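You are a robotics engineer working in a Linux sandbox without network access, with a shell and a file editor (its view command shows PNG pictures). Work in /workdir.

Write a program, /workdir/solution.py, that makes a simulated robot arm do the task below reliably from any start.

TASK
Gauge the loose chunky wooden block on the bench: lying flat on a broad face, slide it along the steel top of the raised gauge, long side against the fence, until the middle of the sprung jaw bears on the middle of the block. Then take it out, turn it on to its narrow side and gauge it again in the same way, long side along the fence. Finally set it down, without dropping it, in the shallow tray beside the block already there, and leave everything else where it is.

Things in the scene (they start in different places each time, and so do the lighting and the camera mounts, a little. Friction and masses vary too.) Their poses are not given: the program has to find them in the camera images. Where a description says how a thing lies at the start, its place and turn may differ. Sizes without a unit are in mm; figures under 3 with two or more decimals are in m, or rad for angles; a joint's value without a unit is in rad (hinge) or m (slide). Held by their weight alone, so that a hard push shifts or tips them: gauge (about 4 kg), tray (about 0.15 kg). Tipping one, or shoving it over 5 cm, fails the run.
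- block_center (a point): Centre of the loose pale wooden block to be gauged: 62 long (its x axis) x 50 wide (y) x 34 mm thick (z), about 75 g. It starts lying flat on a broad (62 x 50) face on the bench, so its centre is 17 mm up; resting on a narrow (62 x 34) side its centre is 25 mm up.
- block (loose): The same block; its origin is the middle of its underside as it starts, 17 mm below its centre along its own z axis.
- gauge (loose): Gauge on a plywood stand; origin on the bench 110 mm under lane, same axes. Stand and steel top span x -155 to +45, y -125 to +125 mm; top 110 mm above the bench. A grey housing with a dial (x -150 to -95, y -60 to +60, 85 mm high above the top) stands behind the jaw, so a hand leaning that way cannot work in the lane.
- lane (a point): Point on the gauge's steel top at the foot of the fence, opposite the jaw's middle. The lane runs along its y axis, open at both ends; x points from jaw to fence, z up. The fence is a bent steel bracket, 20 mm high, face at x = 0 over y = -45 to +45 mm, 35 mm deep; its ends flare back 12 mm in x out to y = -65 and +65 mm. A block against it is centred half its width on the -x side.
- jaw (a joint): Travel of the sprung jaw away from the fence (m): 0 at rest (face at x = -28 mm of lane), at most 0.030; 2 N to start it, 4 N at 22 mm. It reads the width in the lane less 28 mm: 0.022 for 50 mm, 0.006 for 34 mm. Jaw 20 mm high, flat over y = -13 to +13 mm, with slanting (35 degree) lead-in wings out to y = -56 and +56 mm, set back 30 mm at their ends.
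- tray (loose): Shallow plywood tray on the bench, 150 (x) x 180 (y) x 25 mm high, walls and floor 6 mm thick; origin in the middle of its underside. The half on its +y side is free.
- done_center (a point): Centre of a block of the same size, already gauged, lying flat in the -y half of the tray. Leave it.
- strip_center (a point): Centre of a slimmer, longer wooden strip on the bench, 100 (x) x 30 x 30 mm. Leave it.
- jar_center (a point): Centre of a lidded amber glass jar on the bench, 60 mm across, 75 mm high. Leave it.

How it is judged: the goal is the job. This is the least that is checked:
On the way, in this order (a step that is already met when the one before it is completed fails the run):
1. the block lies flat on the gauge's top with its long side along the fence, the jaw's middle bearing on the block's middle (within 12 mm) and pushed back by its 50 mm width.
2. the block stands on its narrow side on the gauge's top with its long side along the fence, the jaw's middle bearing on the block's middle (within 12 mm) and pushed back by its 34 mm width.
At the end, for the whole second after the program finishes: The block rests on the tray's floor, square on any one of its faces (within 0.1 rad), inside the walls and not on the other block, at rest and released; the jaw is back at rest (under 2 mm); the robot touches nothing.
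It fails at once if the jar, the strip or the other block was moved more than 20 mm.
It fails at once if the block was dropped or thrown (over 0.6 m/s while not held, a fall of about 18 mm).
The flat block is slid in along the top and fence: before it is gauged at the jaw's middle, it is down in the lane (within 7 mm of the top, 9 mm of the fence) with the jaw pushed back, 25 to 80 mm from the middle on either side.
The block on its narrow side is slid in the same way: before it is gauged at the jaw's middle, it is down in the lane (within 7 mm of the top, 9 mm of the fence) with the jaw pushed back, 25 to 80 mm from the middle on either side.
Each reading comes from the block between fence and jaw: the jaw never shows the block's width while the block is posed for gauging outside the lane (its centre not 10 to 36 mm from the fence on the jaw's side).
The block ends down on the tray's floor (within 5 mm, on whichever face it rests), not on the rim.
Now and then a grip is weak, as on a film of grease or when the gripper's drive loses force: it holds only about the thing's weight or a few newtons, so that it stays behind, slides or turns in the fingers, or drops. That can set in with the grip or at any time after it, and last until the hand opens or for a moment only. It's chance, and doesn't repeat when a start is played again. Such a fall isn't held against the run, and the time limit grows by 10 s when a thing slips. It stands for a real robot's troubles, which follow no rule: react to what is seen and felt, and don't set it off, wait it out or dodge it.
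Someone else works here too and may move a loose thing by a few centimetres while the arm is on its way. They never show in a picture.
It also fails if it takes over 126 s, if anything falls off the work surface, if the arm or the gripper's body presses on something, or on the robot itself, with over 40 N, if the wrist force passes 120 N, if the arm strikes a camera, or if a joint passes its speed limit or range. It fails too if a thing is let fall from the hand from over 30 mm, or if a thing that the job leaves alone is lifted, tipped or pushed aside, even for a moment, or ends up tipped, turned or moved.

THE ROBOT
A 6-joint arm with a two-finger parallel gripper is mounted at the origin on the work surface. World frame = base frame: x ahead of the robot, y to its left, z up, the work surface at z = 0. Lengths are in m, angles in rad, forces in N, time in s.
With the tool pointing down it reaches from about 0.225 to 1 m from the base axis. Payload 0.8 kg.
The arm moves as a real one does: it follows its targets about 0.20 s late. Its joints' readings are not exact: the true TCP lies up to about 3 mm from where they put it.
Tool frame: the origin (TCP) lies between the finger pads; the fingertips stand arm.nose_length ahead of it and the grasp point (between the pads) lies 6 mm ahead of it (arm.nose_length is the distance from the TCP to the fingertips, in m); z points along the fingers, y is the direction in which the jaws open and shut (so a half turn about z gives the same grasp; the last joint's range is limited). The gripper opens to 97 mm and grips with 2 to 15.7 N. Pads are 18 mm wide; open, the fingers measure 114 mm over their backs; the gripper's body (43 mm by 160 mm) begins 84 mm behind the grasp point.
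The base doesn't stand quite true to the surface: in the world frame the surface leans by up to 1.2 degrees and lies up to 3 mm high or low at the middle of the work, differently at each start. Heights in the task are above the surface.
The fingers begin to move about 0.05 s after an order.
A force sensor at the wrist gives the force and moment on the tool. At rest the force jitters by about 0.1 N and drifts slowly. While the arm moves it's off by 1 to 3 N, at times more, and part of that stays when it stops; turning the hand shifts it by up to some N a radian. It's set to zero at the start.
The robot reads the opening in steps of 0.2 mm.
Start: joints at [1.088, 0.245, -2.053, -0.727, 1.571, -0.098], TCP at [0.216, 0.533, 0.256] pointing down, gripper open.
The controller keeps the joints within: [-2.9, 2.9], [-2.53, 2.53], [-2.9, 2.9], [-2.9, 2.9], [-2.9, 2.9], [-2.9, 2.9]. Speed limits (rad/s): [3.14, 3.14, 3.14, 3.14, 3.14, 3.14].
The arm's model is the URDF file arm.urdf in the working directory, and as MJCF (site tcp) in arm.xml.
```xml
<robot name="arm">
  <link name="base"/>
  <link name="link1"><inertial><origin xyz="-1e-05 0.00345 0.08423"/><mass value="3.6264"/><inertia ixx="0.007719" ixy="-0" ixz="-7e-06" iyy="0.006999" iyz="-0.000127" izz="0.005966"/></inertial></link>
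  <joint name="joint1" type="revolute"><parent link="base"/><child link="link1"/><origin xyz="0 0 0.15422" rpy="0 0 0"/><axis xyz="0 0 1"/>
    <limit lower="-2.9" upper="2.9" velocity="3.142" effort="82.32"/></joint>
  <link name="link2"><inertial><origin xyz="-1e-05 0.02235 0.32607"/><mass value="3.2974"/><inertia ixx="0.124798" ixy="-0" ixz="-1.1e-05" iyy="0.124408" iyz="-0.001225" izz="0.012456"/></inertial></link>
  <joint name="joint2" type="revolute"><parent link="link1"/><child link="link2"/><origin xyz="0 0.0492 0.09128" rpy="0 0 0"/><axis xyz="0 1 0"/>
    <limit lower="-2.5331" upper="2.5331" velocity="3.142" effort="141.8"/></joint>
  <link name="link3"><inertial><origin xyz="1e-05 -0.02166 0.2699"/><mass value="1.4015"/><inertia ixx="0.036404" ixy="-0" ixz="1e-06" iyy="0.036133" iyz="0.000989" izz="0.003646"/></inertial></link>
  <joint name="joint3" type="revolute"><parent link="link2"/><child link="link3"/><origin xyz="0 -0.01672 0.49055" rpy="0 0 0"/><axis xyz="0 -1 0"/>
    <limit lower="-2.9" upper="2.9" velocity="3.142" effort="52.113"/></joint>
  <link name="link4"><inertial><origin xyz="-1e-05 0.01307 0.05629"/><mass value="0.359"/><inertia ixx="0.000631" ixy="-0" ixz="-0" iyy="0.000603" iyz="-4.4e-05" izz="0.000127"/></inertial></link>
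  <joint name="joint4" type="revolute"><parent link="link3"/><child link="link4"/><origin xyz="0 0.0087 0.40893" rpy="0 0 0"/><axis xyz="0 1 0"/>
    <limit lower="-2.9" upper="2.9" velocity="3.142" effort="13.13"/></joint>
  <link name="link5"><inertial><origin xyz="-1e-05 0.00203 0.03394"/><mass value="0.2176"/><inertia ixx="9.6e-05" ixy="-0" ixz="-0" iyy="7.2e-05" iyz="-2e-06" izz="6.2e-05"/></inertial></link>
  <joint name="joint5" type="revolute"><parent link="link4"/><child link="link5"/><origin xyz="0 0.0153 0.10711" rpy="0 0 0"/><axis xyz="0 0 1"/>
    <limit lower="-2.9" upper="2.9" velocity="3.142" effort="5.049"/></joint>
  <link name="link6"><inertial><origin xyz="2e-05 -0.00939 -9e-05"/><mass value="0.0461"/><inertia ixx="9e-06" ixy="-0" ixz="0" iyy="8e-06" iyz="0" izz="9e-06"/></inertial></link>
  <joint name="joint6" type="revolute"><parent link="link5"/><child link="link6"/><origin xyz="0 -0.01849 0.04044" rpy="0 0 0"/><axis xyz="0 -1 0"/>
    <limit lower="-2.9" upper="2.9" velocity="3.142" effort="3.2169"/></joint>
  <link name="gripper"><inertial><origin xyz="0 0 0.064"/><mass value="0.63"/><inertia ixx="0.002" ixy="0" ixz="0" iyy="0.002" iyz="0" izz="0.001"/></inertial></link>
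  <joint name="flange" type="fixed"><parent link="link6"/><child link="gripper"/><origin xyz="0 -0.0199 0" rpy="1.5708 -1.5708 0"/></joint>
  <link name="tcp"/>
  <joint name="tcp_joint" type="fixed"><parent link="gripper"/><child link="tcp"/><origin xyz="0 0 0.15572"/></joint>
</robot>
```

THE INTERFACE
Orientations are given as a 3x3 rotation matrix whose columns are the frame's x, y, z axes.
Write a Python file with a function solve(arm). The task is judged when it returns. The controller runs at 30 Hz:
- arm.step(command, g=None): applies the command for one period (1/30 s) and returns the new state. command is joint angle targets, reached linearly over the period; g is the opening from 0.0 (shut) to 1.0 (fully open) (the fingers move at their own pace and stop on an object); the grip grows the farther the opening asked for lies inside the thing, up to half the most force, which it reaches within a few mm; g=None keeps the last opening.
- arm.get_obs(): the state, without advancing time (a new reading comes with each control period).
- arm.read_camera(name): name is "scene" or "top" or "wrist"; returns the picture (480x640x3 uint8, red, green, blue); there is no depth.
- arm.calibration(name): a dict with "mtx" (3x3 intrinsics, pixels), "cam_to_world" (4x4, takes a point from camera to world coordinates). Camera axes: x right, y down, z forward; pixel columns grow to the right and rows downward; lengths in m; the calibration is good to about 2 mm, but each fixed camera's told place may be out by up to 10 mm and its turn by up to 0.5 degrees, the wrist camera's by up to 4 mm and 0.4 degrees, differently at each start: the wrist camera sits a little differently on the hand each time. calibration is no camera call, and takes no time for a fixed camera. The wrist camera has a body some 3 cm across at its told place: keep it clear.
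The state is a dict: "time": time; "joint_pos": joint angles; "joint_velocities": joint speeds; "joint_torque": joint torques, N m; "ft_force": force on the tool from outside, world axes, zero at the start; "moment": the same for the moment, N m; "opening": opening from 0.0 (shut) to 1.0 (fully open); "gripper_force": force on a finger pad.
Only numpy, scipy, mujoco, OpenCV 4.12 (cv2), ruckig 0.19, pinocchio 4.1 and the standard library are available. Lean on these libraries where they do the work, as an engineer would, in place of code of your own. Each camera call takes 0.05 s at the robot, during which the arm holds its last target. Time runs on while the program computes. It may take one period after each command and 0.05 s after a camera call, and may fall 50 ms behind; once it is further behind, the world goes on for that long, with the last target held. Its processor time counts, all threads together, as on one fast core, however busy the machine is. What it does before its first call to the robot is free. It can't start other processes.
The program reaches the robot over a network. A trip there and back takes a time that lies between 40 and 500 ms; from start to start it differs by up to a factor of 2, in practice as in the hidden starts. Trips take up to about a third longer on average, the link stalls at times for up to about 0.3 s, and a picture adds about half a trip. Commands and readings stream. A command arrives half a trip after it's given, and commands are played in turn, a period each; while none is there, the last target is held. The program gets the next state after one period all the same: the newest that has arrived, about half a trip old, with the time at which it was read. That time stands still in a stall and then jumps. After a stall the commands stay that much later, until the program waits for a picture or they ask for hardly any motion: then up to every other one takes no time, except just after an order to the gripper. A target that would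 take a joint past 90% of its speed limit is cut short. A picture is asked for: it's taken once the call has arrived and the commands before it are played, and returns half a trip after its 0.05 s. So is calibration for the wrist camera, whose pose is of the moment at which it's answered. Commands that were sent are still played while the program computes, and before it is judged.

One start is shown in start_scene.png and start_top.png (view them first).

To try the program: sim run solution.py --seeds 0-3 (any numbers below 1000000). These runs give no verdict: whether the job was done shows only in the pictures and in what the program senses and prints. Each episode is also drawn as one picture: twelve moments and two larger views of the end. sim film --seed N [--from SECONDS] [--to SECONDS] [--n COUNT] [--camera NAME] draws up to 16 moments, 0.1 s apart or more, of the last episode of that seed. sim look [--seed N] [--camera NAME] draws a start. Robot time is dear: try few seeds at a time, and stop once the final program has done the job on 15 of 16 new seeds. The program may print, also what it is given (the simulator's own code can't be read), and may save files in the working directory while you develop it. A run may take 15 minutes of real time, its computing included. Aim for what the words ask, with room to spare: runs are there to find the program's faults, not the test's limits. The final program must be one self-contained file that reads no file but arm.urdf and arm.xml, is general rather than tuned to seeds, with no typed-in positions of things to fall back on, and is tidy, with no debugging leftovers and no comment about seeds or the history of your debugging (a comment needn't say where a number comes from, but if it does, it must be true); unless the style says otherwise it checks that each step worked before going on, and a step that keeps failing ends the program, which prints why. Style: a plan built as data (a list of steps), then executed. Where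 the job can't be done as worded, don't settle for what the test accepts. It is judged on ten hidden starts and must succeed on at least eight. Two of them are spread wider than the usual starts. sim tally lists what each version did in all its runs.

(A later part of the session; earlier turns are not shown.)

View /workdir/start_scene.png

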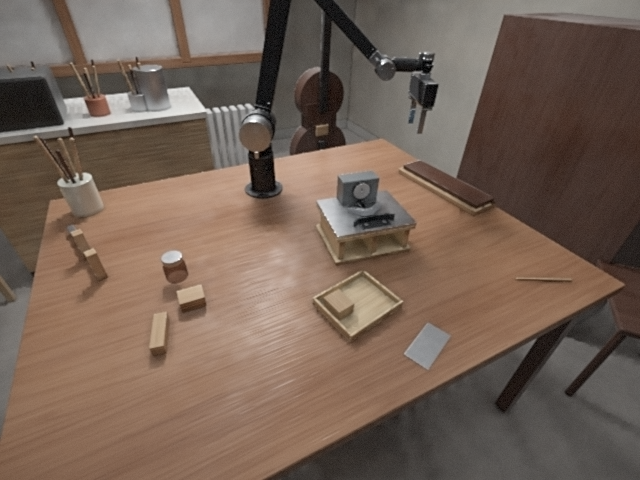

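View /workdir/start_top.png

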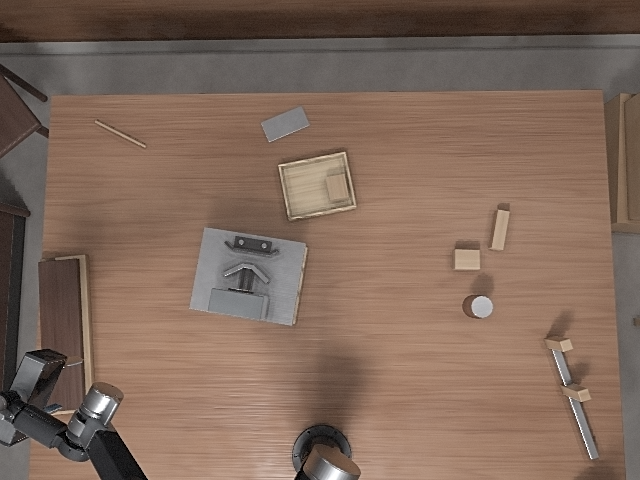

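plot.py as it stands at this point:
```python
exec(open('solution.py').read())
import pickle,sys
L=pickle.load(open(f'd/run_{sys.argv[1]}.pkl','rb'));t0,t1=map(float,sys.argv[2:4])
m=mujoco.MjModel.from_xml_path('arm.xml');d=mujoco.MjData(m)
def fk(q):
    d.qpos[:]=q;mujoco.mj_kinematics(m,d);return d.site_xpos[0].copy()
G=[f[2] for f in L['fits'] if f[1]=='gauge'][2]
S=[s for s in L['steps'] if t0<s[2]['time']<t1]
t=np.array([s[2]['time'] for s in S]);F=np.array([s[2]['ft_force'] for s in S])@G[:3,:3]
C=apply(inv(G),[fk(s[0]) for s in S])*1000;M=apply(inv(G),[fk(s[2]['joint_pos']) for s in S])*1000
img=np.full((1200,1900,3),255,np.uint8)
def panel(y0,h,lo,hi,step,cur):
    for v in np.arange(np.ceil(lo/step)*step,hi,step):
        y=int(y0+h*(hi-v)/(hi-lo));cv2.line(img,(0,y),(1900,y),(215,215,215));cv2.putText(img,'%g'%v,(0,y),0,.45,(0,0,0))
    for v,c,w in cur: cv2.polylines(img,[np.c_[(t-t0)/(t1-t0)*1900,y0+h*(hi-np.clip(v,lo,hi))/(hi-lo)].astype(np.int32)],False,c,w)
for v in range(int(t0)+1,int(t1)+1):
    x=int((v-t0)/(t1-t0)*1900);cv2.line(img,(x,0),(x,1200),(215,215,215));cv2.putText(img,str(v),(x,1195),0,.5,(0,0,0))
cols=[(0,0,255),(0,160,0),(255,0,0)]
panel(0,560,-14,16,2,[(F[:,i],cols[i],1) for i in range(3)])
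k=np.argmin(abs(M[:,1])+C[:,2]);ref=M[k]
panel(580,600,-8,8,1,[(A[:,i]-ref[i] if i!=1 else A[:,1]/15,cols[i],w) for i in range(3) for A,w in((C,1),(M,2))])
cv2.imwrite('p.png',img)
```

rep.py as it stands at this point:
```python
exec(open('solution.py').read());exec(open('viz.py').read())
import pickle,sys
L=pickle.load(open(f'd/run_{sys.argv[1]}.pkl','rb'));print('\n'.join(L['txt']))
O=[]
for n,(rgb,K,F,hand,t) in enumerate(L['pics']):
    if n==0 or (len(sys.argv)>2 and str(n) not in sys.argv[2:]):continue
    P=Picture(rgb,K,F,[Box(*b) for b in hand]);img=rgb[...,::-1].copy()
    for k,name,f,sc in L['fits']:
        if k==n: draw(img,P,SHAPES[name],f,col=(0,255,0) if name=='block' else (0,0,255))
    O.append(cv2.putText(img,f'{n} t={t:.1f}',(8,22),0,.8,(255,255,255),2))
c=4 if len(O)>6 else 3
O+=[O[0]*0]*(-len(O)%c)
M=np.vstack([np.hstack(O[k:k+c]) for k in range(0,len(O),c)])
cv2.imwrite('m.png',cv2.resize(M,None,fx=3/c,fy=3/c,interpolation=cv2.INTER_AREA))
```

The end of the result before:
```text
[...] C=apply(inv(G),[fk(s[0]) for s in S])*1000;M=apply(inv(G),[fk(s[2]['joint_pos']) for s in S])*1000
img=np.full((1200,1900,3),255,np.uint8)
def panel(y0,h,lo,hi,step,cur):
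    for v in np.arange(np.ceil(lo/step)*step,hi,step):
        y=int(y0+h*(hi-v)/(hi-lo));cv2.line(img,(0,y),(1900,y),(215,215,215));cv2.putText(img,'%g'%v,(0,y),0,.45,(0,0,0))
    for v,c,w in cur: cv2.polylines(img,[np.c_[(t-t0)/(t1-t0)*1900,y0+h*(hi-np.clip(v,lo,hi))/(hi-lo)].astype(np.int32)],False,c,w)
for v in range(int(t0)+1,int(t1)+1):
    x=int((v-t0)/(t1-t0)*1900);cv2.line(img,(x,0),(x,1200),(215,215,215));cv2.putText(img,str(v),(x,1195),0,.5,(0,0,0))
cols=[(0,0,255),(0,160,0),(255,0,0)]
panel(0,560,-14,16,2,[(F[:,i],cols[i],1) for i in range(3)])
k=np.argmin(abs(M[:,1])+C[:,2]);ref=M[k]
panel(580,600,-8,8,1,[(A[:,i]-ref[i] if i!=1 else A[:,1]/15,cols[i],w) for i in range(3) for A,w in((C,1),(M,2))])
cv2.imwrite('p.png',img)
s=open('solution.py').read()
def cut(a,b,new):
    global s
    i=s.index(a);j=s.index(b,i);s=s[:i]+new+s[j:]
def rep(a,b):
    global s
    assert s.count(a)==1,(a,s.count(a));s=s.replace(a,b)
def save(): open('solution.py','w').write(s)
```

```bash
cd /workdir && sed -n 326,640p solution.py
```

```bash
cd /workdir && sed -n 640,925p solution.py
```

```bash
cd /workdir && python plot.py 049838 28 40; python rep.py 049838 6 7 8 9 >/dev/null
```

View /workdir/p.png

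View /workdir/m.png

```text

    def polish(self, shape, fit, sigma, others=()):
        """Refine again from a few pixels away, in case the fit has caught on a neighbouring edge."""
        sideways = 3 * self.pixel_size(fit.frame[:3, 3]) * self.frame[:3, :2].T
        nudges = [*sideways, *-sideways, 0.03 * (fit.frame[:3, 3] - self.eye), 0.03 * (self.eye - fit.frame[:3, 3])]
        fits = [self.refine(shape, shifted(fit.frame, nudge), sigma, others, (3, 2, 2, 2)) for nudge in nudges]
        return max([fit, *fits], key=lambda f: f.score)

    def with_colour(self, fit, solid):
        """The fit, marked down if its outline is not full of pale wood, and up if the wood ends there."""
        hull = self.outline(corners(Box(fit.frame @ solid.frame, solid.half - 0.002)))
        rim = int(0.007 / self.pixel_size(fit.frame[:3, 3])) + 2
        x, y, w, h = cv2.boundingRect(hull)
        left, top = max(x - rim, 0), max(y - rim, 0)
        pale = self.materials[0][top:max(y + h + rim, 0), left:max(x + w + rim, 0)]
        if min(pale.shape) < 4:
            return Fit(fit.frame, 0.0)
        area = cv2.fillConvexPoly(np.zeros(pale.shape, np.uint8), hull - [left, top], 1)
        ring = cv2.dilate(area, np.ones((2 * rim + 1,) * 2, np.uint8)) - area
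        inside, around = cv2.mean(pale, area)[0], cv2.mean(pale, ring)[0]
        return Fit(fit.frame, fit.score * min(inside / 0.8, 1) + 0.4 * (inside - around))

    def scan(self, shape, frames, shifts, spacing, others=(), count=2):
        """The few poses, among all the frames moved by all the shifts, that best match the picture's edges."""
        spread = 2 * int(0.28 * spacing / self.pixel_size(frames[0][:3, 3]) + 0.2) + 1
        maps = np.stack([cv2.dilate(m, np.ones((spread, spread), np.uint8)) for m in self.directed_edges])
        scores = np.zeros((len(frames), len(shifts)))
        for row, frame in zip(scores, frames):
            world = apply(frame, self.pieces(shape, frame, others))
            if len(world) < 6:
                continue
            world = world[::len(world) // 50 + 1]
            along = np.diff(self.project(world), axis=1)[:, 0]
            direction = np.rint(np.arctan2(along[:, 0], -along[:, 1]) * self.BINS / np.pi).astype(int) % self.BINS
            pixels = self.project(world.mean(1) + shifts[:, None])
            u, v = np.moveaxis(np.clip(pixels + 0.5, 0, [self.width - 1, self.height - 1]).astype(int), -1, 0)
            row += np.where(self.contains(pixels), maps[direction, v // 2, u // 2], 0.3).mean(1)
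            if shape.pale:
                inner = self.project(0.7 * world.mean(1)[::3] + 0.3 * world.mean((0, 1)) + shifts[:, None])
                u, v = np.moveaxis(np.clip(inner, 0, [self.width - 1, self.height - 1]).astype(int), -1, 0)
                row += 0.5 * self.materials[0][v, u].mean(1)
        best = []
        for _ in range(count):
            i, j = np.unravel_index(scores.argmax(), scores.shape)
            best.append(shifted(frames[i], shifts[j]))
            scores[max(i - 2, 0):i + 3, norm(shifts - shifts[j], axis=1) < 1.5 * spacing] = -1
        return best

    def patches(self, mask, width, areas):
        """Pixel centres of the patches of a mask that are at least this wide and have an area in this range."""
        scale = self.pixel_size(self.on_level(self.intrinsics[:2, 2], 0.04))
        size = 2 * round(width / scale / 2) + 1
        mask = cv2.morphologyEx((mask > 0.8).astype(np.uint8), cv2.MORPH_OPEN,
                                cv2.getStructuringElement(cv2.MORPH_ELLIPSE, (size, size)))
        _, _, stats, centres = cv2.connectedComponentsWithStats(mask)
        spots = [self.on_level(centre, 0.04) for centre in centres[1:]]
        return [centre for centre, spot, area in zip(centres[1:], spots, stats[1:, cv2.CC_STAT_AREA])
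                if areas[0] < area * self.pixel_size(spot) ** 2 < areas[1] and 0.2 < norm(spot[:2]) < 0.95]

    def erase(self, mask, frame, solid):
        cv2.fillConvexPoly(mask, self.outline(corners(Box(frame @ solid.frame, solid.half + 0.005))), 0)


def grid(radius, spacing, first=X, second=Y):
    steps = np.arange(-round(radius / spacing), round(radius / spacing) + 1) * spacing
    return (steps[:, None, None] * first + steps[:, None] * second).reshape(-1, 3)


def spun(frame, angles, axis=Z):
    return [pose(frame[:3, 3], turn(axis * a) @ frame[:3, :3]) for a in angles]


def slack(level, height, tilt, yaw):
    return [level, level, height, tilt, tilt, yaw]


def half_height(rotation):
    return abs(rotation[2]) @ BLOCK.half


def relocate(picture, name, frame, sigma, starts=None):
    """The best fit of a thing that is within a few millimetres of frame, or else of one of the starts."""
    shape = SHAPES[name]
    starts = starts or [frame, *(shifted(frame, 0.004 * step) for step in (X, Y, Z, -X, -Y, -Z))]

    def at_height(fit):
        return Fit(fit.frame, fit.score - 15 * max(abs(fit.frame[2, 3] - frame[2, 3]) - 0.008, 0))

    fits = sorted((picture.refine(shape, start, sigma) for start in starts), key=lambda fit: at_height(fit).score)
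    return max(map(at_height, [fits[-1], *(picture.polish(shape, fit, sigma) for fit in fits[-2:])]),
               key=lambda fit: fit.score)


def locate(picture, name, frame, radius=0.05, swing=0.4, sigma=slack(0.01, 0.004, 0.01, 0.05), doubt=0.02):
    """Find a thing that may have been shifted by radius and turned by swing; a move must score better by doubt."""
    frames = spun(frame, np.linspace(-swing, swing, 2 * round(swing / 0.05) + 1))
    starts = picture.scan(SHAPES[name], frames, grid(radius, 0.005), 0.005, count=5)
    unmoved, moved = relocate(picture, name, frame, sigma), relocate(picture, name, frame, sigma, starts)
    return moved if moved.score > unmoved.score + doubt else unmoved


def locate_block(picture, centre, levels, faces, others=(), radius=0.05, tilt=0.01, count=2):
    """Find the block near centre, resting in one of the attitudes at one of the levels, outside the other things."""
    shape, spacing, fits = SHAPES["block"], max(0.004, picture.pixel_size(centre) * 2), []
    sigma = slack(0.02, 0.006, tilt, 0.2)
    for level, face in itertools.product(levels, faces):
        middle = np.array([*centre[:2], level + half_height(face)])
        shifts = grid(radius, spacing)
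        for other in others:
            shifts = shifts[(abs(apply(inv(other.frame), middle + shifts)) - other.half).max(1) > 0.006]
        if not len(shifts):
            continue
        frames = spun(pose(middle, face), np.arange(24) * np.pi / 24)
        for start in picture.scan(shape, frames, shifts, spacing, count=count):
            fits.append((picture.refine(shape, start, sigma, others), middle[2]))

    def rated(fit, height):
        possible = abs(fit.frame[2, 3] - height) < 0.014 and not (others and gap([Box(fit.frame, BLOCK.half)], others) < -0.004)
        return picture.with_colour(fit, BLOCK) if possible else Fit(fit.frame, 0.0)

    likely = sorted(fits, key=lambda entry: rated(*entry).score)[-6:]
    likely += [(picture.polish(shape, fit, sigma, others), height) for fit, height in likely]
    return max((rated(*entry) for entry in likely), key=lambda fit: fit.score, default=Fit(pose(centre), 0.0))


def locate_held(picture, tool, held, others=()):
    """The pose in the tool frame of the block between the pads. It takes a clearly better match to turn it."""
    shape, expected = SHAPES["block"], tool @ held
    steady = [0.002, 0.001, 0.001, 0.002, 0.002, 0.002]
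    pivoting = [0.006, 0.001, 0.006, 0.005, 0.1, 0.005]

    def fit_from(start, sigma, reaches):
        return picture.refine(shape, start, sigma, others, reaches, tool[:3, :3])

    best = max((fit_from(expected, steady, reaches) for reaches in ((3, 2, 2), (8, 6, 4, 3, 2))), key=lambda f: f.score)
    doubt = 0.1 if picture.looks_down else 0.25
    if best.score < 1 - doubt:
        frames = spun(expected, np.linspace(-0.8, 0.8, 17), tool[:3, 1])
        starts = picture.scan(shape, frames, grid(0.024, 0.003, tool[:3, 0], tool[:3, 2]), 0.003, others, count=6)
        fits = [fit_from(start, pivoting, (6, 4, 3, 2, 2)) for start in [expected, *starts]]
        needed = max(best.score + doubt, 0.75 if best.score > GOOD_FIT else 0)
        fits = [f for f in fits if abs(apply(inv(tool), f.frame[:3, 3])[1]) < 0.003 and f.score > needed]
        best = max(fits, key=lambda f: f.score, default=best)
    return Fit(inv(tool) @ best.frame, best.score)


def true_mount(rgb, intrinsics, told):
    """The wrist camera's place on the hand, corrected by where it sees the open pads."""
    edges = np.concatenate([face_edges(PADS[0], 1, -1)[:3], face_edges(PADS[1], 1, 1)[:3]])
    shape = Shape([], lambda eye: edges, False)
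    picture = Picture(rgb, intrinsics, told)
    shifts = np.concatenate([grid(0.005, 0.001) + Z * z for z in np.arange(-4, 5) * 0.001])
    fits = [picture.refine(shape, start, [0.004] * 3 + [1e-4] * 3, reaches=(3, 2, 2))
            for start in picture.scan(shape, [pose()], shifts, 0.001, count=4)]
    fit = max(fits, key=lambda f: f.score)
    return Fit(inv(fit.frame) @ told, fit.score)


def facing_free_half(picture, tray):
    """The tray's pose, or its half turn, whichever has the finished block in its -y half."""
    return max(spun(tray, (0, np.pi)), key=lambda frame: locate_block(
        picture, apply(frame, [0, -0.045, 0]), [frame[2, 3] + TRAY_FLOOR], [FLAT], radius=0.02, count=5).score)


def survey_bench(picture):
    """Poses of the gauge, tray, jar and strip, and of the block, from the top picture."""
    pale, grey = (mask.copy() for mask in picture.materials)
    things = {}
    # Headings cover half a turn, which is all there is for a box; the gauge's housing is on the robot's side.
    headings = np.arange(-16, 16) * np.pi / 32
    # name, its mask, a box that stands for it, height of its origin, least width, range of areas
    for name, mask, solid, level, width, areas in (
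            ("gauge", grey, STAND, GAUGE_HEIGHT, 0.08, (0.03, 0.08)),
            ("tray", pale, TRAY_OUTSIDE, 0.0, 0.08, (0.018, 0.045)),
            ("jar", grey, JAR[0], 0.0, 0.025, (0.001, 0.004)),
            ("strip", pale, STRIP, 0.0, 0.012, (0.001, 0.009)),
            ("block", pale, BLOCK, BLOCK.half[2], 0.02, (0.001, 0.009))):
        shape, fits = SHAPES[name], [Fit(None, 0.0)]
        top = level + solid.frame[2, 3] + solid.half[2]
        for pixel in picture.patches(mask, width, areas):
            centre = pose([*picture.on_level(pixel, top)[:2], level])
            frames = [f @ pose(-solid.frame[:3, 3] * (X + Y)) for f in spun(centre, headings)]
            for start in picture.scan(shape, frames, grid(0.02, 0.005), 0.005, count=4):
                fit = picture.refine(shape, start, slack(0.006, 0.002, 0.002, 0.1), reaches=(3, 2, 2))
                fits.append(picture.with_colour(fit, solid) if shape.pale else fit)
        things[name], score = max(fits, key=lambda fit: fit.score)
        require(score > GOOD_FIT, f"no {name} in the top picture")
        picture.erase(pale, things[name], solid)
    things["tray"] = facing_free_half(picture, things["tray"])
    block = things.pop("block")
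    return things, block


# ---------------------------------------------------------------- the arm

PERIOD = 1 / 30
JOINT_RANGE = np.array([[-2.8, 2.8], [-2.4, 2.4], [-2.8, -0.25], [-2.3, 2.3], [0.45, 2.7], [-2.83, 2.83]])
JOINT_SPEED = np.array([1.3, 1.3, 1.5, 1.6, 1.6, 2.2])
JOINT_ACCELERATION = np.array([3.0, 3.0, 4.0, 5.0, 5.0, 7.0])
BUMP_FORCE = 13.0       # a change of force that ends a guarded move
JAM_FORCE = 10.0        # along the lane; a little more would shove the gauge
TOUCH_FORCE = 1.8
FRICTION = 0.4          # allowed for between the block and what it is pressed on

Press = namedtuple("Press", "direction least most")


class Robot:
    """Kinematics, smooth and guarded moves, and the gripper."""

    def __init__(self, arm):
        self.arm = arm
        self.model = mujoco.MjModel.from_xml_path("arm.xml")
        self.data = mujoco.MjData(self.model)
        self.state = arm.get_obs()
        self.home = self.joints = np.array(self.state["joint_pos"])
        self.forces = deque([self.state["ft_force"]], maxlen=8)
        self.gripped = None     # the width of what is between the pads

    def forward(self, joints):
        self.data.qpos[:] = joints
        mujoco.mj_kinematics(self.model, self.data)
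        return pose(self.data.site_xpos[0], self.data.site_xmat[0].reshape(3, 3))

    def inverse(self, target, joints=None):
        """Joint angles for a tool pose, near the given ones or else elbow up; None if out of range."""
        afresh = joints is None
        if afresh:
            bearing = heading(target[:3, 3])
            joints = np.array([bearing, *self.home[1:5], bearing - heading(target[:3, 1]) - np.pi / 2])
        joints, jacobian = joints.copy(), np.zeros((6, 6))
        for _ in range(40):
            now = self.forward(joints)
            error = np.r_[target[:3, 3] - now[:3, 3], rotvec(target[:3, :3] @ now[:3, :3].T)]
            if abs(error).max() < 2e-5:
                if afresh:
                    joints[5] = (joints[5] + np.pi) % (2 * np.pi) - np.pi
                return joints if ((joints > JOINT_RANGE[:, 0]) & (joints < JOINT_RANGE[:, 1])).all() else None
            mujoco.mj_comPos(self.model, self.data)
            mujoco.mj_jacSite(self.model, self.data, jacobian[:3], jacobian[3:], 0)
            change = np.linalg.solve(jacobian.T @ jacobian + 1e-5 * np.eye(6), jacobian.T @ error)
            joints += change * min(1, 0.4 / abs(change).max())
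        return None

    def reach(self, target, joints=None):
        joints = self.inverse(target, joints)
        if joints is None:
            raise StepFailed(f"the pose at {target[:3, 3].round(3)} is out of reach")
        return joints

    def wrist(self, joints):
        """Boxes round the motors of the last three joints."""
        self.forward(joints)
        return [Box(pose(self.data.xpos[i], self.data.xmat[i].reshape(3, 3)), np.full(3, half))
                for i, half in ((4, 0.05), (5, 0.035), (6, 0.035))]

    @property
    def target(self):
        return self.forward(self.joints)

    @property
    def tool(self):
        return self.forward(self.state["joint_pos"])

    @property
    def opening(self):
        return self.state["opening"] * FULL_OPENING

    def force(self, readings=8):
        return np.mean(list(self.forces)[-readings:], axis=0)

    def step(self, joints, grip=None):
        self.joints, self.state = joints, self.arm.step(joints, grip)
        self.forces.append(self.state["ft_force"])
        if self.gripped and self.opening < self.gripped - 0.005:
            self.gripped = None
            raise Slipped("the block has left the fingers")

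    def step_to(self, target):
        self.step(self.reach(target, self.joints))

    def wait(self, seconds, until=lambda: False):
        for _ in range(round(seconds / PERIOD)):
            self.step(self.joints)
            if until():
                break

    def settle(self):
        self.wait(0.3)
        self.wait(1.5, lambda: difference(self.tool, self.target)[0] < 0.002
                  and abs(self.state["joint_velocities"]).max() < 0.012)

    def set_opening(self, opening):
        self.step(self.joints, float(np.clip(opening / FULL_OPENING, 0, 1)))

    @staticmethod
    def progress(speed, acceleration):
        """A jerk-limited run from 0 to 1, one value a period."""
        request, trajectory = InputParameter(1), Trajectory(1)
        request.target_position = [1.0]
        request.max_velocity, request.max_acceleration, request.max_jerk = [speed], [acceleration], [8 * acceleration]
        Ruckig(1).calculate(request, trajectory)
        times = np.arange(1, np.ceil(trajectory.duration / PERIOD) + 1) * PERIOD
        return [trajectory.at_time(min(t, trajectory.duration))[0][0] for t in times]

    def follow(self, knots, length, speed, guarded):
        """Run through evenly spaced joint knots, which cover a path of this length."""
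        knots, marks = np.array(knots), np.linspace(0, 1, len(knots))
        rate = abs(np.diff(knots, axis=0)).max(0) * (len(knots) - 1) + 1e-3
        length = max(length, 1e-3)
        rest = self.force()
        for share in self.progress(min(speed / length, *(JOINT_SPEED / rate)),
                                   min(1.2 / length, *(JOINT_ACCELERATION / rate))):
            self.step(np.array([np.interp(share, marks, column) for column in knots.T]))
            if guarded and norm(self.force(2) - rest) > BUMP_FORCE:
```

```text
            if guarded and norm(self.force(2) - rest) > BUMP_FORCE:
                self.move(self.tool, 0.15)
                raise StepFailed("the hand met something in its way")

    def move(self, target, speed=0.35, guarded=False):
        """Move the tool in a straight line."""
        start = self.target
        length, angle = difference(start, target)
        swing, knots = rotvec(target[:3, :3] @ start[:3, :3].T), [self.joints]
        for share in np.linspace(0, 1, 2 + int(length / 0.012 + angle / 0.06))[1:]:
            position = start[:3, 3] + share * (target - start)[:3, 3]
            knots.append(self.reach(pose(position, turn(share * swing) @ start[:3, :3]), knots[-1]))
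        self.follow(knots, length, speed, guarded)

    def swing(self, target):
        """Move the tool round the base to a pose, turning the wrist the way its range allows."""
        first, last = self.joints, self.reach(target)
        ends = np.array([[norm(f[:2, 3]), heading(f[:2, 3]), f[2, 3]] for f in (self.target, target)])
        knots = [first]
        for share in np.linspace(0, 1, 17)[1:]:
            radius, bearing, height = ends[0] + share * (ends[1] - ends[0])
            joints = first + share * (last - first)
            position = radius * np.cos(bearing), radius * np.sin(bearing), height
            level = self.inverse(pose(position, self.forward(joints)[:3, :3]), joints)
            knots.append(joints if level is None else level)
        self.follow(knots, difference(self.forward(first), target)[0], 0.55, False)

    def touch(self, direction, travel, rest, speed=0.003):
        """Creep along direction until something pushes back, and stay there. rest is the force when free."""
        start = self.target
        for tick in range(1, int(travel / speed / PERIOD) + 20):
            self.step_to(shifted(start, direction * min(tick * PERIOD * speed, travel)))
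            felt = self.force(2) - rest
            drag = np.clip(FRICTION * felt[2], 0, 3) * norm(direction[:2])
            if -felt @ direction > TOUCH_FORCE + drag:
                self.move(shifted(start, direction * ((self.tool - start)[:3, 3] @ direction + 0.0003)))
                return True
        return False

    def slide(self, offset, speed, rest, presses, dwell=0.0):
        """Move by offset while keeping up the presses, then dwell until each is felt. Returns their forces."""
        directions, least, most = (np.array(column) for column in zip(*presses))
        start, give = self.target, np.zeros(len(presses))
        gain, limit = 0.0004, 0.004     # m/s per N of error; most give
        shares = self.progress(speed / norm(offset), 0.1 / norm(offset))
        for tick, share in enumerate(shares + [1.0] * round(dwell / PERIOD)):
            felt = self.force(5) - rest
            if abs(felt @ offset) / norm(offset) > JAM_FORCE + 0.3 * felt[2] or norm(felt) > 2 * BUMP_FORCE:
                self.move(self.tool)
                raise StepFailed("the block jammed in the lane")
            press = -directions @ felt
            if (tick - len(shares)) * PERIOD > 0.7 and (press > least - 0.7).all():
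                break
            give = np.clip(give + gain * PERIOD * np.clip(np.clip(press, least, most) - press, -3, 3), -limit, limit)
            self.step_to(shifted(start, share * offset + give @ directions))
        return press


# ---------------------------------------------------------------- the job

TRAVEL_HEIGHT = 0.27    # of the tool; what it carries clears the gauge's housing
# A lean is a turn of the hand about its jaws' axis, from upright; below zero the camera rises.
USUAL_LEAN = np.radians(-20)
LEANS = np.radians([-20, -25, 0, -45, 25, 45])
FINGER_ROOM = 0.008     # between each open pad and the block
LANE_MOUTH = -0.090     # lane y at which the block is put on the top, short of the fence and the jaw's wing
LANE_JOIN = -0.055      # lane y at which it is brought up against the fence
WING_MOUTH = 0.053      # the block's far side must enter the lane no farther than this from the fence
TILTED = [turn(axis * angle) @ face for face in (FLAT, NARROW) for axis in (X, Y) for angle in (-0.45, 0.45)]

Grasp = namedtuple("Grasp", "tool width")


def leaning(yaw, lean=USUAL_LEAN):
    """The hand's orientation with its camera on the side that yaw points to."""
    return turn(Z * yaw) @ turn(Y * lean) @ np.diag([1, -1, -1])


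def lane_half(face):
    """Half the block's size along the lane's axes, when it lies lengthwise on this face."""
    return abs(turn(Z * np.pi / 2) @ face) @ BLOCK.half


def seat(face):
    """The block's pose in the lane when it is gauged on this face."""
    return pose(lane_half(face) * [-1, 0, 1], turn(Z * np.pi / 2) @ face)


def yaw_of(tool):
    return heading(tool[:3, 1]) + np.pi / 2


def tilt_of(tool):
    return np.arccos(np.clip(-tool[2, 2], -1, 1))


class Job:
    """What is known of the scene, and the steps that the plan is made of."""

    def __init__(self, arm):
        self.arm, self.robot = arm, Robot(arm)
        self.things = {}            # poses of the gauge (its lane), the tray, the strip and the jar
        self.block = None           # where the block was last seen or let go
        self.held = None            # its pose in the tool frame, while it is gripped
        self.width = 2 * BLOCK.half[0]
        self.is_down = False        # it is gripped, and resting on something
        self.rest = None            # the wrist's force reading just before the block went down in the lane
        self.intrinsics = self.mount = None

    # ---- looking

    def fixed_picture(self, name):
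        calibration = self.arm.calibration(name)
        return Picture(self.arm.read_camera(name), calibration["mtx"], calibration["cam_to_world"])

    def look(self, track=True):
        """A wrist picture, with the arm at rest. With track, the pose of a block in the hand is measured in it."""
        robot = self.robot
        robot.wait(0.45)
        for _ in range(3):
            rgb = self.arm.read_camera("wrist")
            robot.step(robot.joints)
            if abs(robot.state["joint_velocities"]).max() < 0.03:
                break
        tool = robot.tool
        picture = Picture(rgb, self.intrinsics, tool @ self.mount, placed(tool, fingers(robot.opening)))
        if self.held is not None and track:
            fit = locate_held(picture, tool, self.held, self.solids("gauge")[2:])
            require(fit.score > GOOD_FIT, "the block is not seen between the pads", Slipped)
            shift, angle = difference(self.held, fit.frame)
            if shift > 0.004 or angle > 0.08:
                print(f"the block has moved {shift * 1000:.0f} mm and turned {angle:.2f} rad in the fingers")
            self.held = fit.frame
        if self.held is not None:
            picture.hand += placed(tool @ self.held, [BLOCK])
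        return picture

    def measure(self, picture, name):
        fit = locate(picture, name, self.things[name])
        require(fit.score > GOOD_FIT, f"the {name} is not seen where it should be")
        self.things[name] = fit.frame

    def confirm(self, picture, name, allowed):
        """Check from close by, where too little is in view for a better pose, that a thing has stayed put."""
        fit = locate(picture, name, self.things[name], swing=0.2, sigma=slack(0.003, 0.002, 0.002, 0.004), doubt=0.12)
        require(fit.score > GOOD_FIT - 0.1, f"the {name} is not seen where it should be")
        require(norm((fit.frame - self.things[name])[:2, 3]) < allowed, f"the {name} has been moved")

    def measure_neighbours(self, picture, spot):
        for name, frame in self.things.items():
            near = gap(self.solids(name), [Box(pose(spot), np.zeros(3))]) < 0.13
            if near and picture.contains(picture.project(frame[:3, 3])):
                fit = locate(picture, name, frame, radius=0.04, swing=0.0 if name == "jar" else 0.25)
                if fit.score > GOOD_FIT + 0.1:
                    self.things[name] = fit.frame

    def sightings(self, picture):
        """Places of block-sized patches of pale wood that are none of the known things, nearest first."""
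        gauge = self.things["gauge"]
        pale = picture.materials[0].copy()
        for name, solid in (("strip", STRIP), ("tray", TRAY_OUTSIDE), ("gauge", STAND)):
            picture.erase(pale, self.things[name], solid)
        top = cv2.fillConvexPoly(np.zeros_like(pale), picture.outline(apply(gauge, face_edges(STAND)[:, 0])), 1)
        spots = []
        for pixel in picture.patches(np.maximum(pale, top * picture.materials[0]), 0.015, (0.0008, 0.012)):
            spot = picture.on_level(pixel, gauge[2, 3] + 0.03)
            spots.append(spot if self.over_gauge(spot) else picture.on_level(pixel, 0.025))
        return sorted(spots, key=lambda s: norm((s - self.block[:3, 3])[:2]))

    def over_gauge(self, spot, margin=0.0):
        local = apply(inv(self.things["gauge"] @ STAND.frame), spot)
        return (abs(local[:2]) < STAND.half[:2] + margin).all()

    def spot_block(self, picture, spot):
        """Look for the loose block in a picture: first lying squarely near spot, then wherever there is pale wood."""
        others = self.solids("strip") + self.solids("tray")[1:] + self.solids("gauge")[:2]
        top = self.things["gauge"][2, 3]
        squarely = (FLAT, NARROW, ON_END)
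        sightings = self.sightings(picture)[:2]
        tries = [(spot, squarely, 0.045, 0.01), *((s, squarely, 0.025, 0.01) for s in sightings),
                 *((s, TILTED, 0.02, 0.2) for s in [*sightings[:1], spot])]
        for centre, faces, radius, tilt in tries:
            levels = [] if self.over_gauge(centre, -radius) else [0.0]
            if self.over_gauge(centre, radius):
                levels += [top, top + FENCE_HEIGHT] if faces is squarely else [top]
            fit = locate_block(picture, centre, levels, faces, others, radius, tilt)
            if fit.score > GOOD_BLOCK:
                return fit.frame
        return None

    def places_to_look(self):
        yield self.block[:3, 3]
        print("the block is not where it was; looking for it with the fixed cameras")
        self.go_over(self.robot.forward(self.robot.home))
        self.robot.wait(0.3)
        yield from self.sightings(self.fixed_picture("top"))[:1]
        yield apply(self.things["tray"], [0, 0.04, 0.02])
        self.go_over(self.robot.forward(self.robot.home))
        self.robot.wait(0.3)
        yield from self.sightings(self.fixed_picture("scene"))[:2]

    def find_block(self, yaw=None):
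        """Measure the loose block, and the things round it, from above."""
        for spot in self.places_to_look():
            rotation = leaning(heading(spot) if yaw is None else yaw)
            self.go_over(pose(spot, rotation))
            picture, yaw = self.look(), None
            self.measure_neighbours(picture, spot)
            found = self.spot_block(picture, spot)
            if found is not None:
                self.block = found
                return
        raise StepFailed("the block cannot be found")

    # ---- choosing poses

    def solids(self, name):
        return placed(self.things[name], {"gauge": GAUGE, "tray": TRAY + [TRAY_TAKEN], "strip": [STRIP], "jar": JAR}[name])

    def obstacles(self, block):
        """All that the hand has to miss when it is at the block, if the block rests at this pose."""
        bench = min(block[2, 3] - half_height(block[:3, :3]), 0.008)
        return [Box(pose([0.5, 0, bench - 0.05]), np.array([2, 2, 0.05])),
                *(b for name in self.things for b in self.solids(name))]

    def clearance(self, tool, opening, obstacles, offsets):
        """Joint angles for a tool pose, and the least gap to the obstacles as the hand is moved by the offsets."""
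        joints = self.robot.inverse(tool)
        if joints is None:
            return None, -1.0
        camera = Box(self.mount, np.full(3, 0.02))
        hand = placed(tool, [*fingers(opening), PALM, camera]) + self.robot.wrist(joints)
        return joints, gap([Box(shifted(b.frame, offset), b.half) for offset in offsets for b in hand], obstacles)

    def lane_pose(self, face, held):
        """The tool pose that puts the block, on this face, against the fence at the jaw's middle; or None."""
        lane, half = self.things["gauge"], lane_half(face)
        block = lane @ seat(face)
        for symmetry in HALF_TURNS:
            tool = block @ symmetry @ inv(held)
            if tool[:3, 1] @ lane[:3, 1] > -0.9 or tool[2, 2] > -0.1:
                continue
            offsets = [lane[:3, 1] * y for y in np.linspace(LANE_MOUTH, 0, 3)]
            # A finger sticks on the jaw, so the block's corner has to meet the wing first.
            wing = placed(lane @ pose([-2 * half[0], half[1], 0]), [WING_AT_CORNER])
            if (self.robot.inverse(shifted(tool, offsets[0] + Z * 0.045)) is not None
                    and self.clearance(tool, self.width, self.obstacles(block), offsets)[1] > 0.002
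                    and gap(placed(tool, fingers(self.width)), wing) > 0.001):
                return tool
        return None

    def resting_pose(self, blocks, held):
        """The best tool pose for setting the block down at one of these poses; or None."""
        options = []
        for block, symmetry in itertools.product(blocks, HALF_TURNS):
            tool = block @ symmetry @ inv(held)
            if tilt_of(tool) < np.radians(80) and abs(tool[2, 1]) < 0.3:
                joints, room = self.clearance(tool, self.width + 2 * FINGER_ROOM, self.obstacles(block),
                                              [Z * z for z in (0, 0.03, 0.07)])
                if room > 0.002:
                    travel = norm(joints - self.robot.joints)
                    options.append((tilt_of(tool) + 0.15 * travel + 200 * max(0.006 - room, 0), tool))
        return min(options, key=lambda option: option[0])[1] if options else None

    def tray_pose(self, held):
        return self.resting_pose([self.things["tray"] @ pose([0, 0.04, TRAY_FLOOR + half_height(face)], turn(Z * yaw) @ face)
                                  for face in (FLAT, NARROW, ON_END) for yaw in (0, np.pi / 2)], held)

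    def parking_pose(self, face, held):
        """A tool pose for setting the block down on this face: at the lane's mouth if it is there, else on clear bench."""
        here, lane = self.robot.target[:3, 3], self.things["gauge"]
        rotation, height = turn(Z * np.pi / 2) @ face, half_height(face)
        if self.over_gauge(here):
            tool = self.resting_pose([lane @ pose([-0.028, LANE_MOUTH, height], rotation)], held)
            if tool is not None:
                return tool
        things = [b for name in self.things for b in self.solids(name)]
        spots = [turn(Z * bearing) @ [radius, 0, height]
                 for radius in np.arange(0.32, 0.57, 0.06) for bearing in np.arange(-0.8, 0.3, 0.15)]
        spot = min(spots, key=lambda s: norm(s - here) + 20 * max(0.12 - gap([Box(pose(s), np.zeros(3))], things), 0))
        return self.resting_pose([pose(spot, turn(Z * (heading(spot) + yaw)) @ rotation) for yaw in (0, np.pi / 2)], held)

    def next_pose(self, face, held):
        """The tool pose for gauging this face; with no face, for setting the block in the tray."""
        return self.tray_pose(held) if face is None else self.lane_pose(face, held)
```

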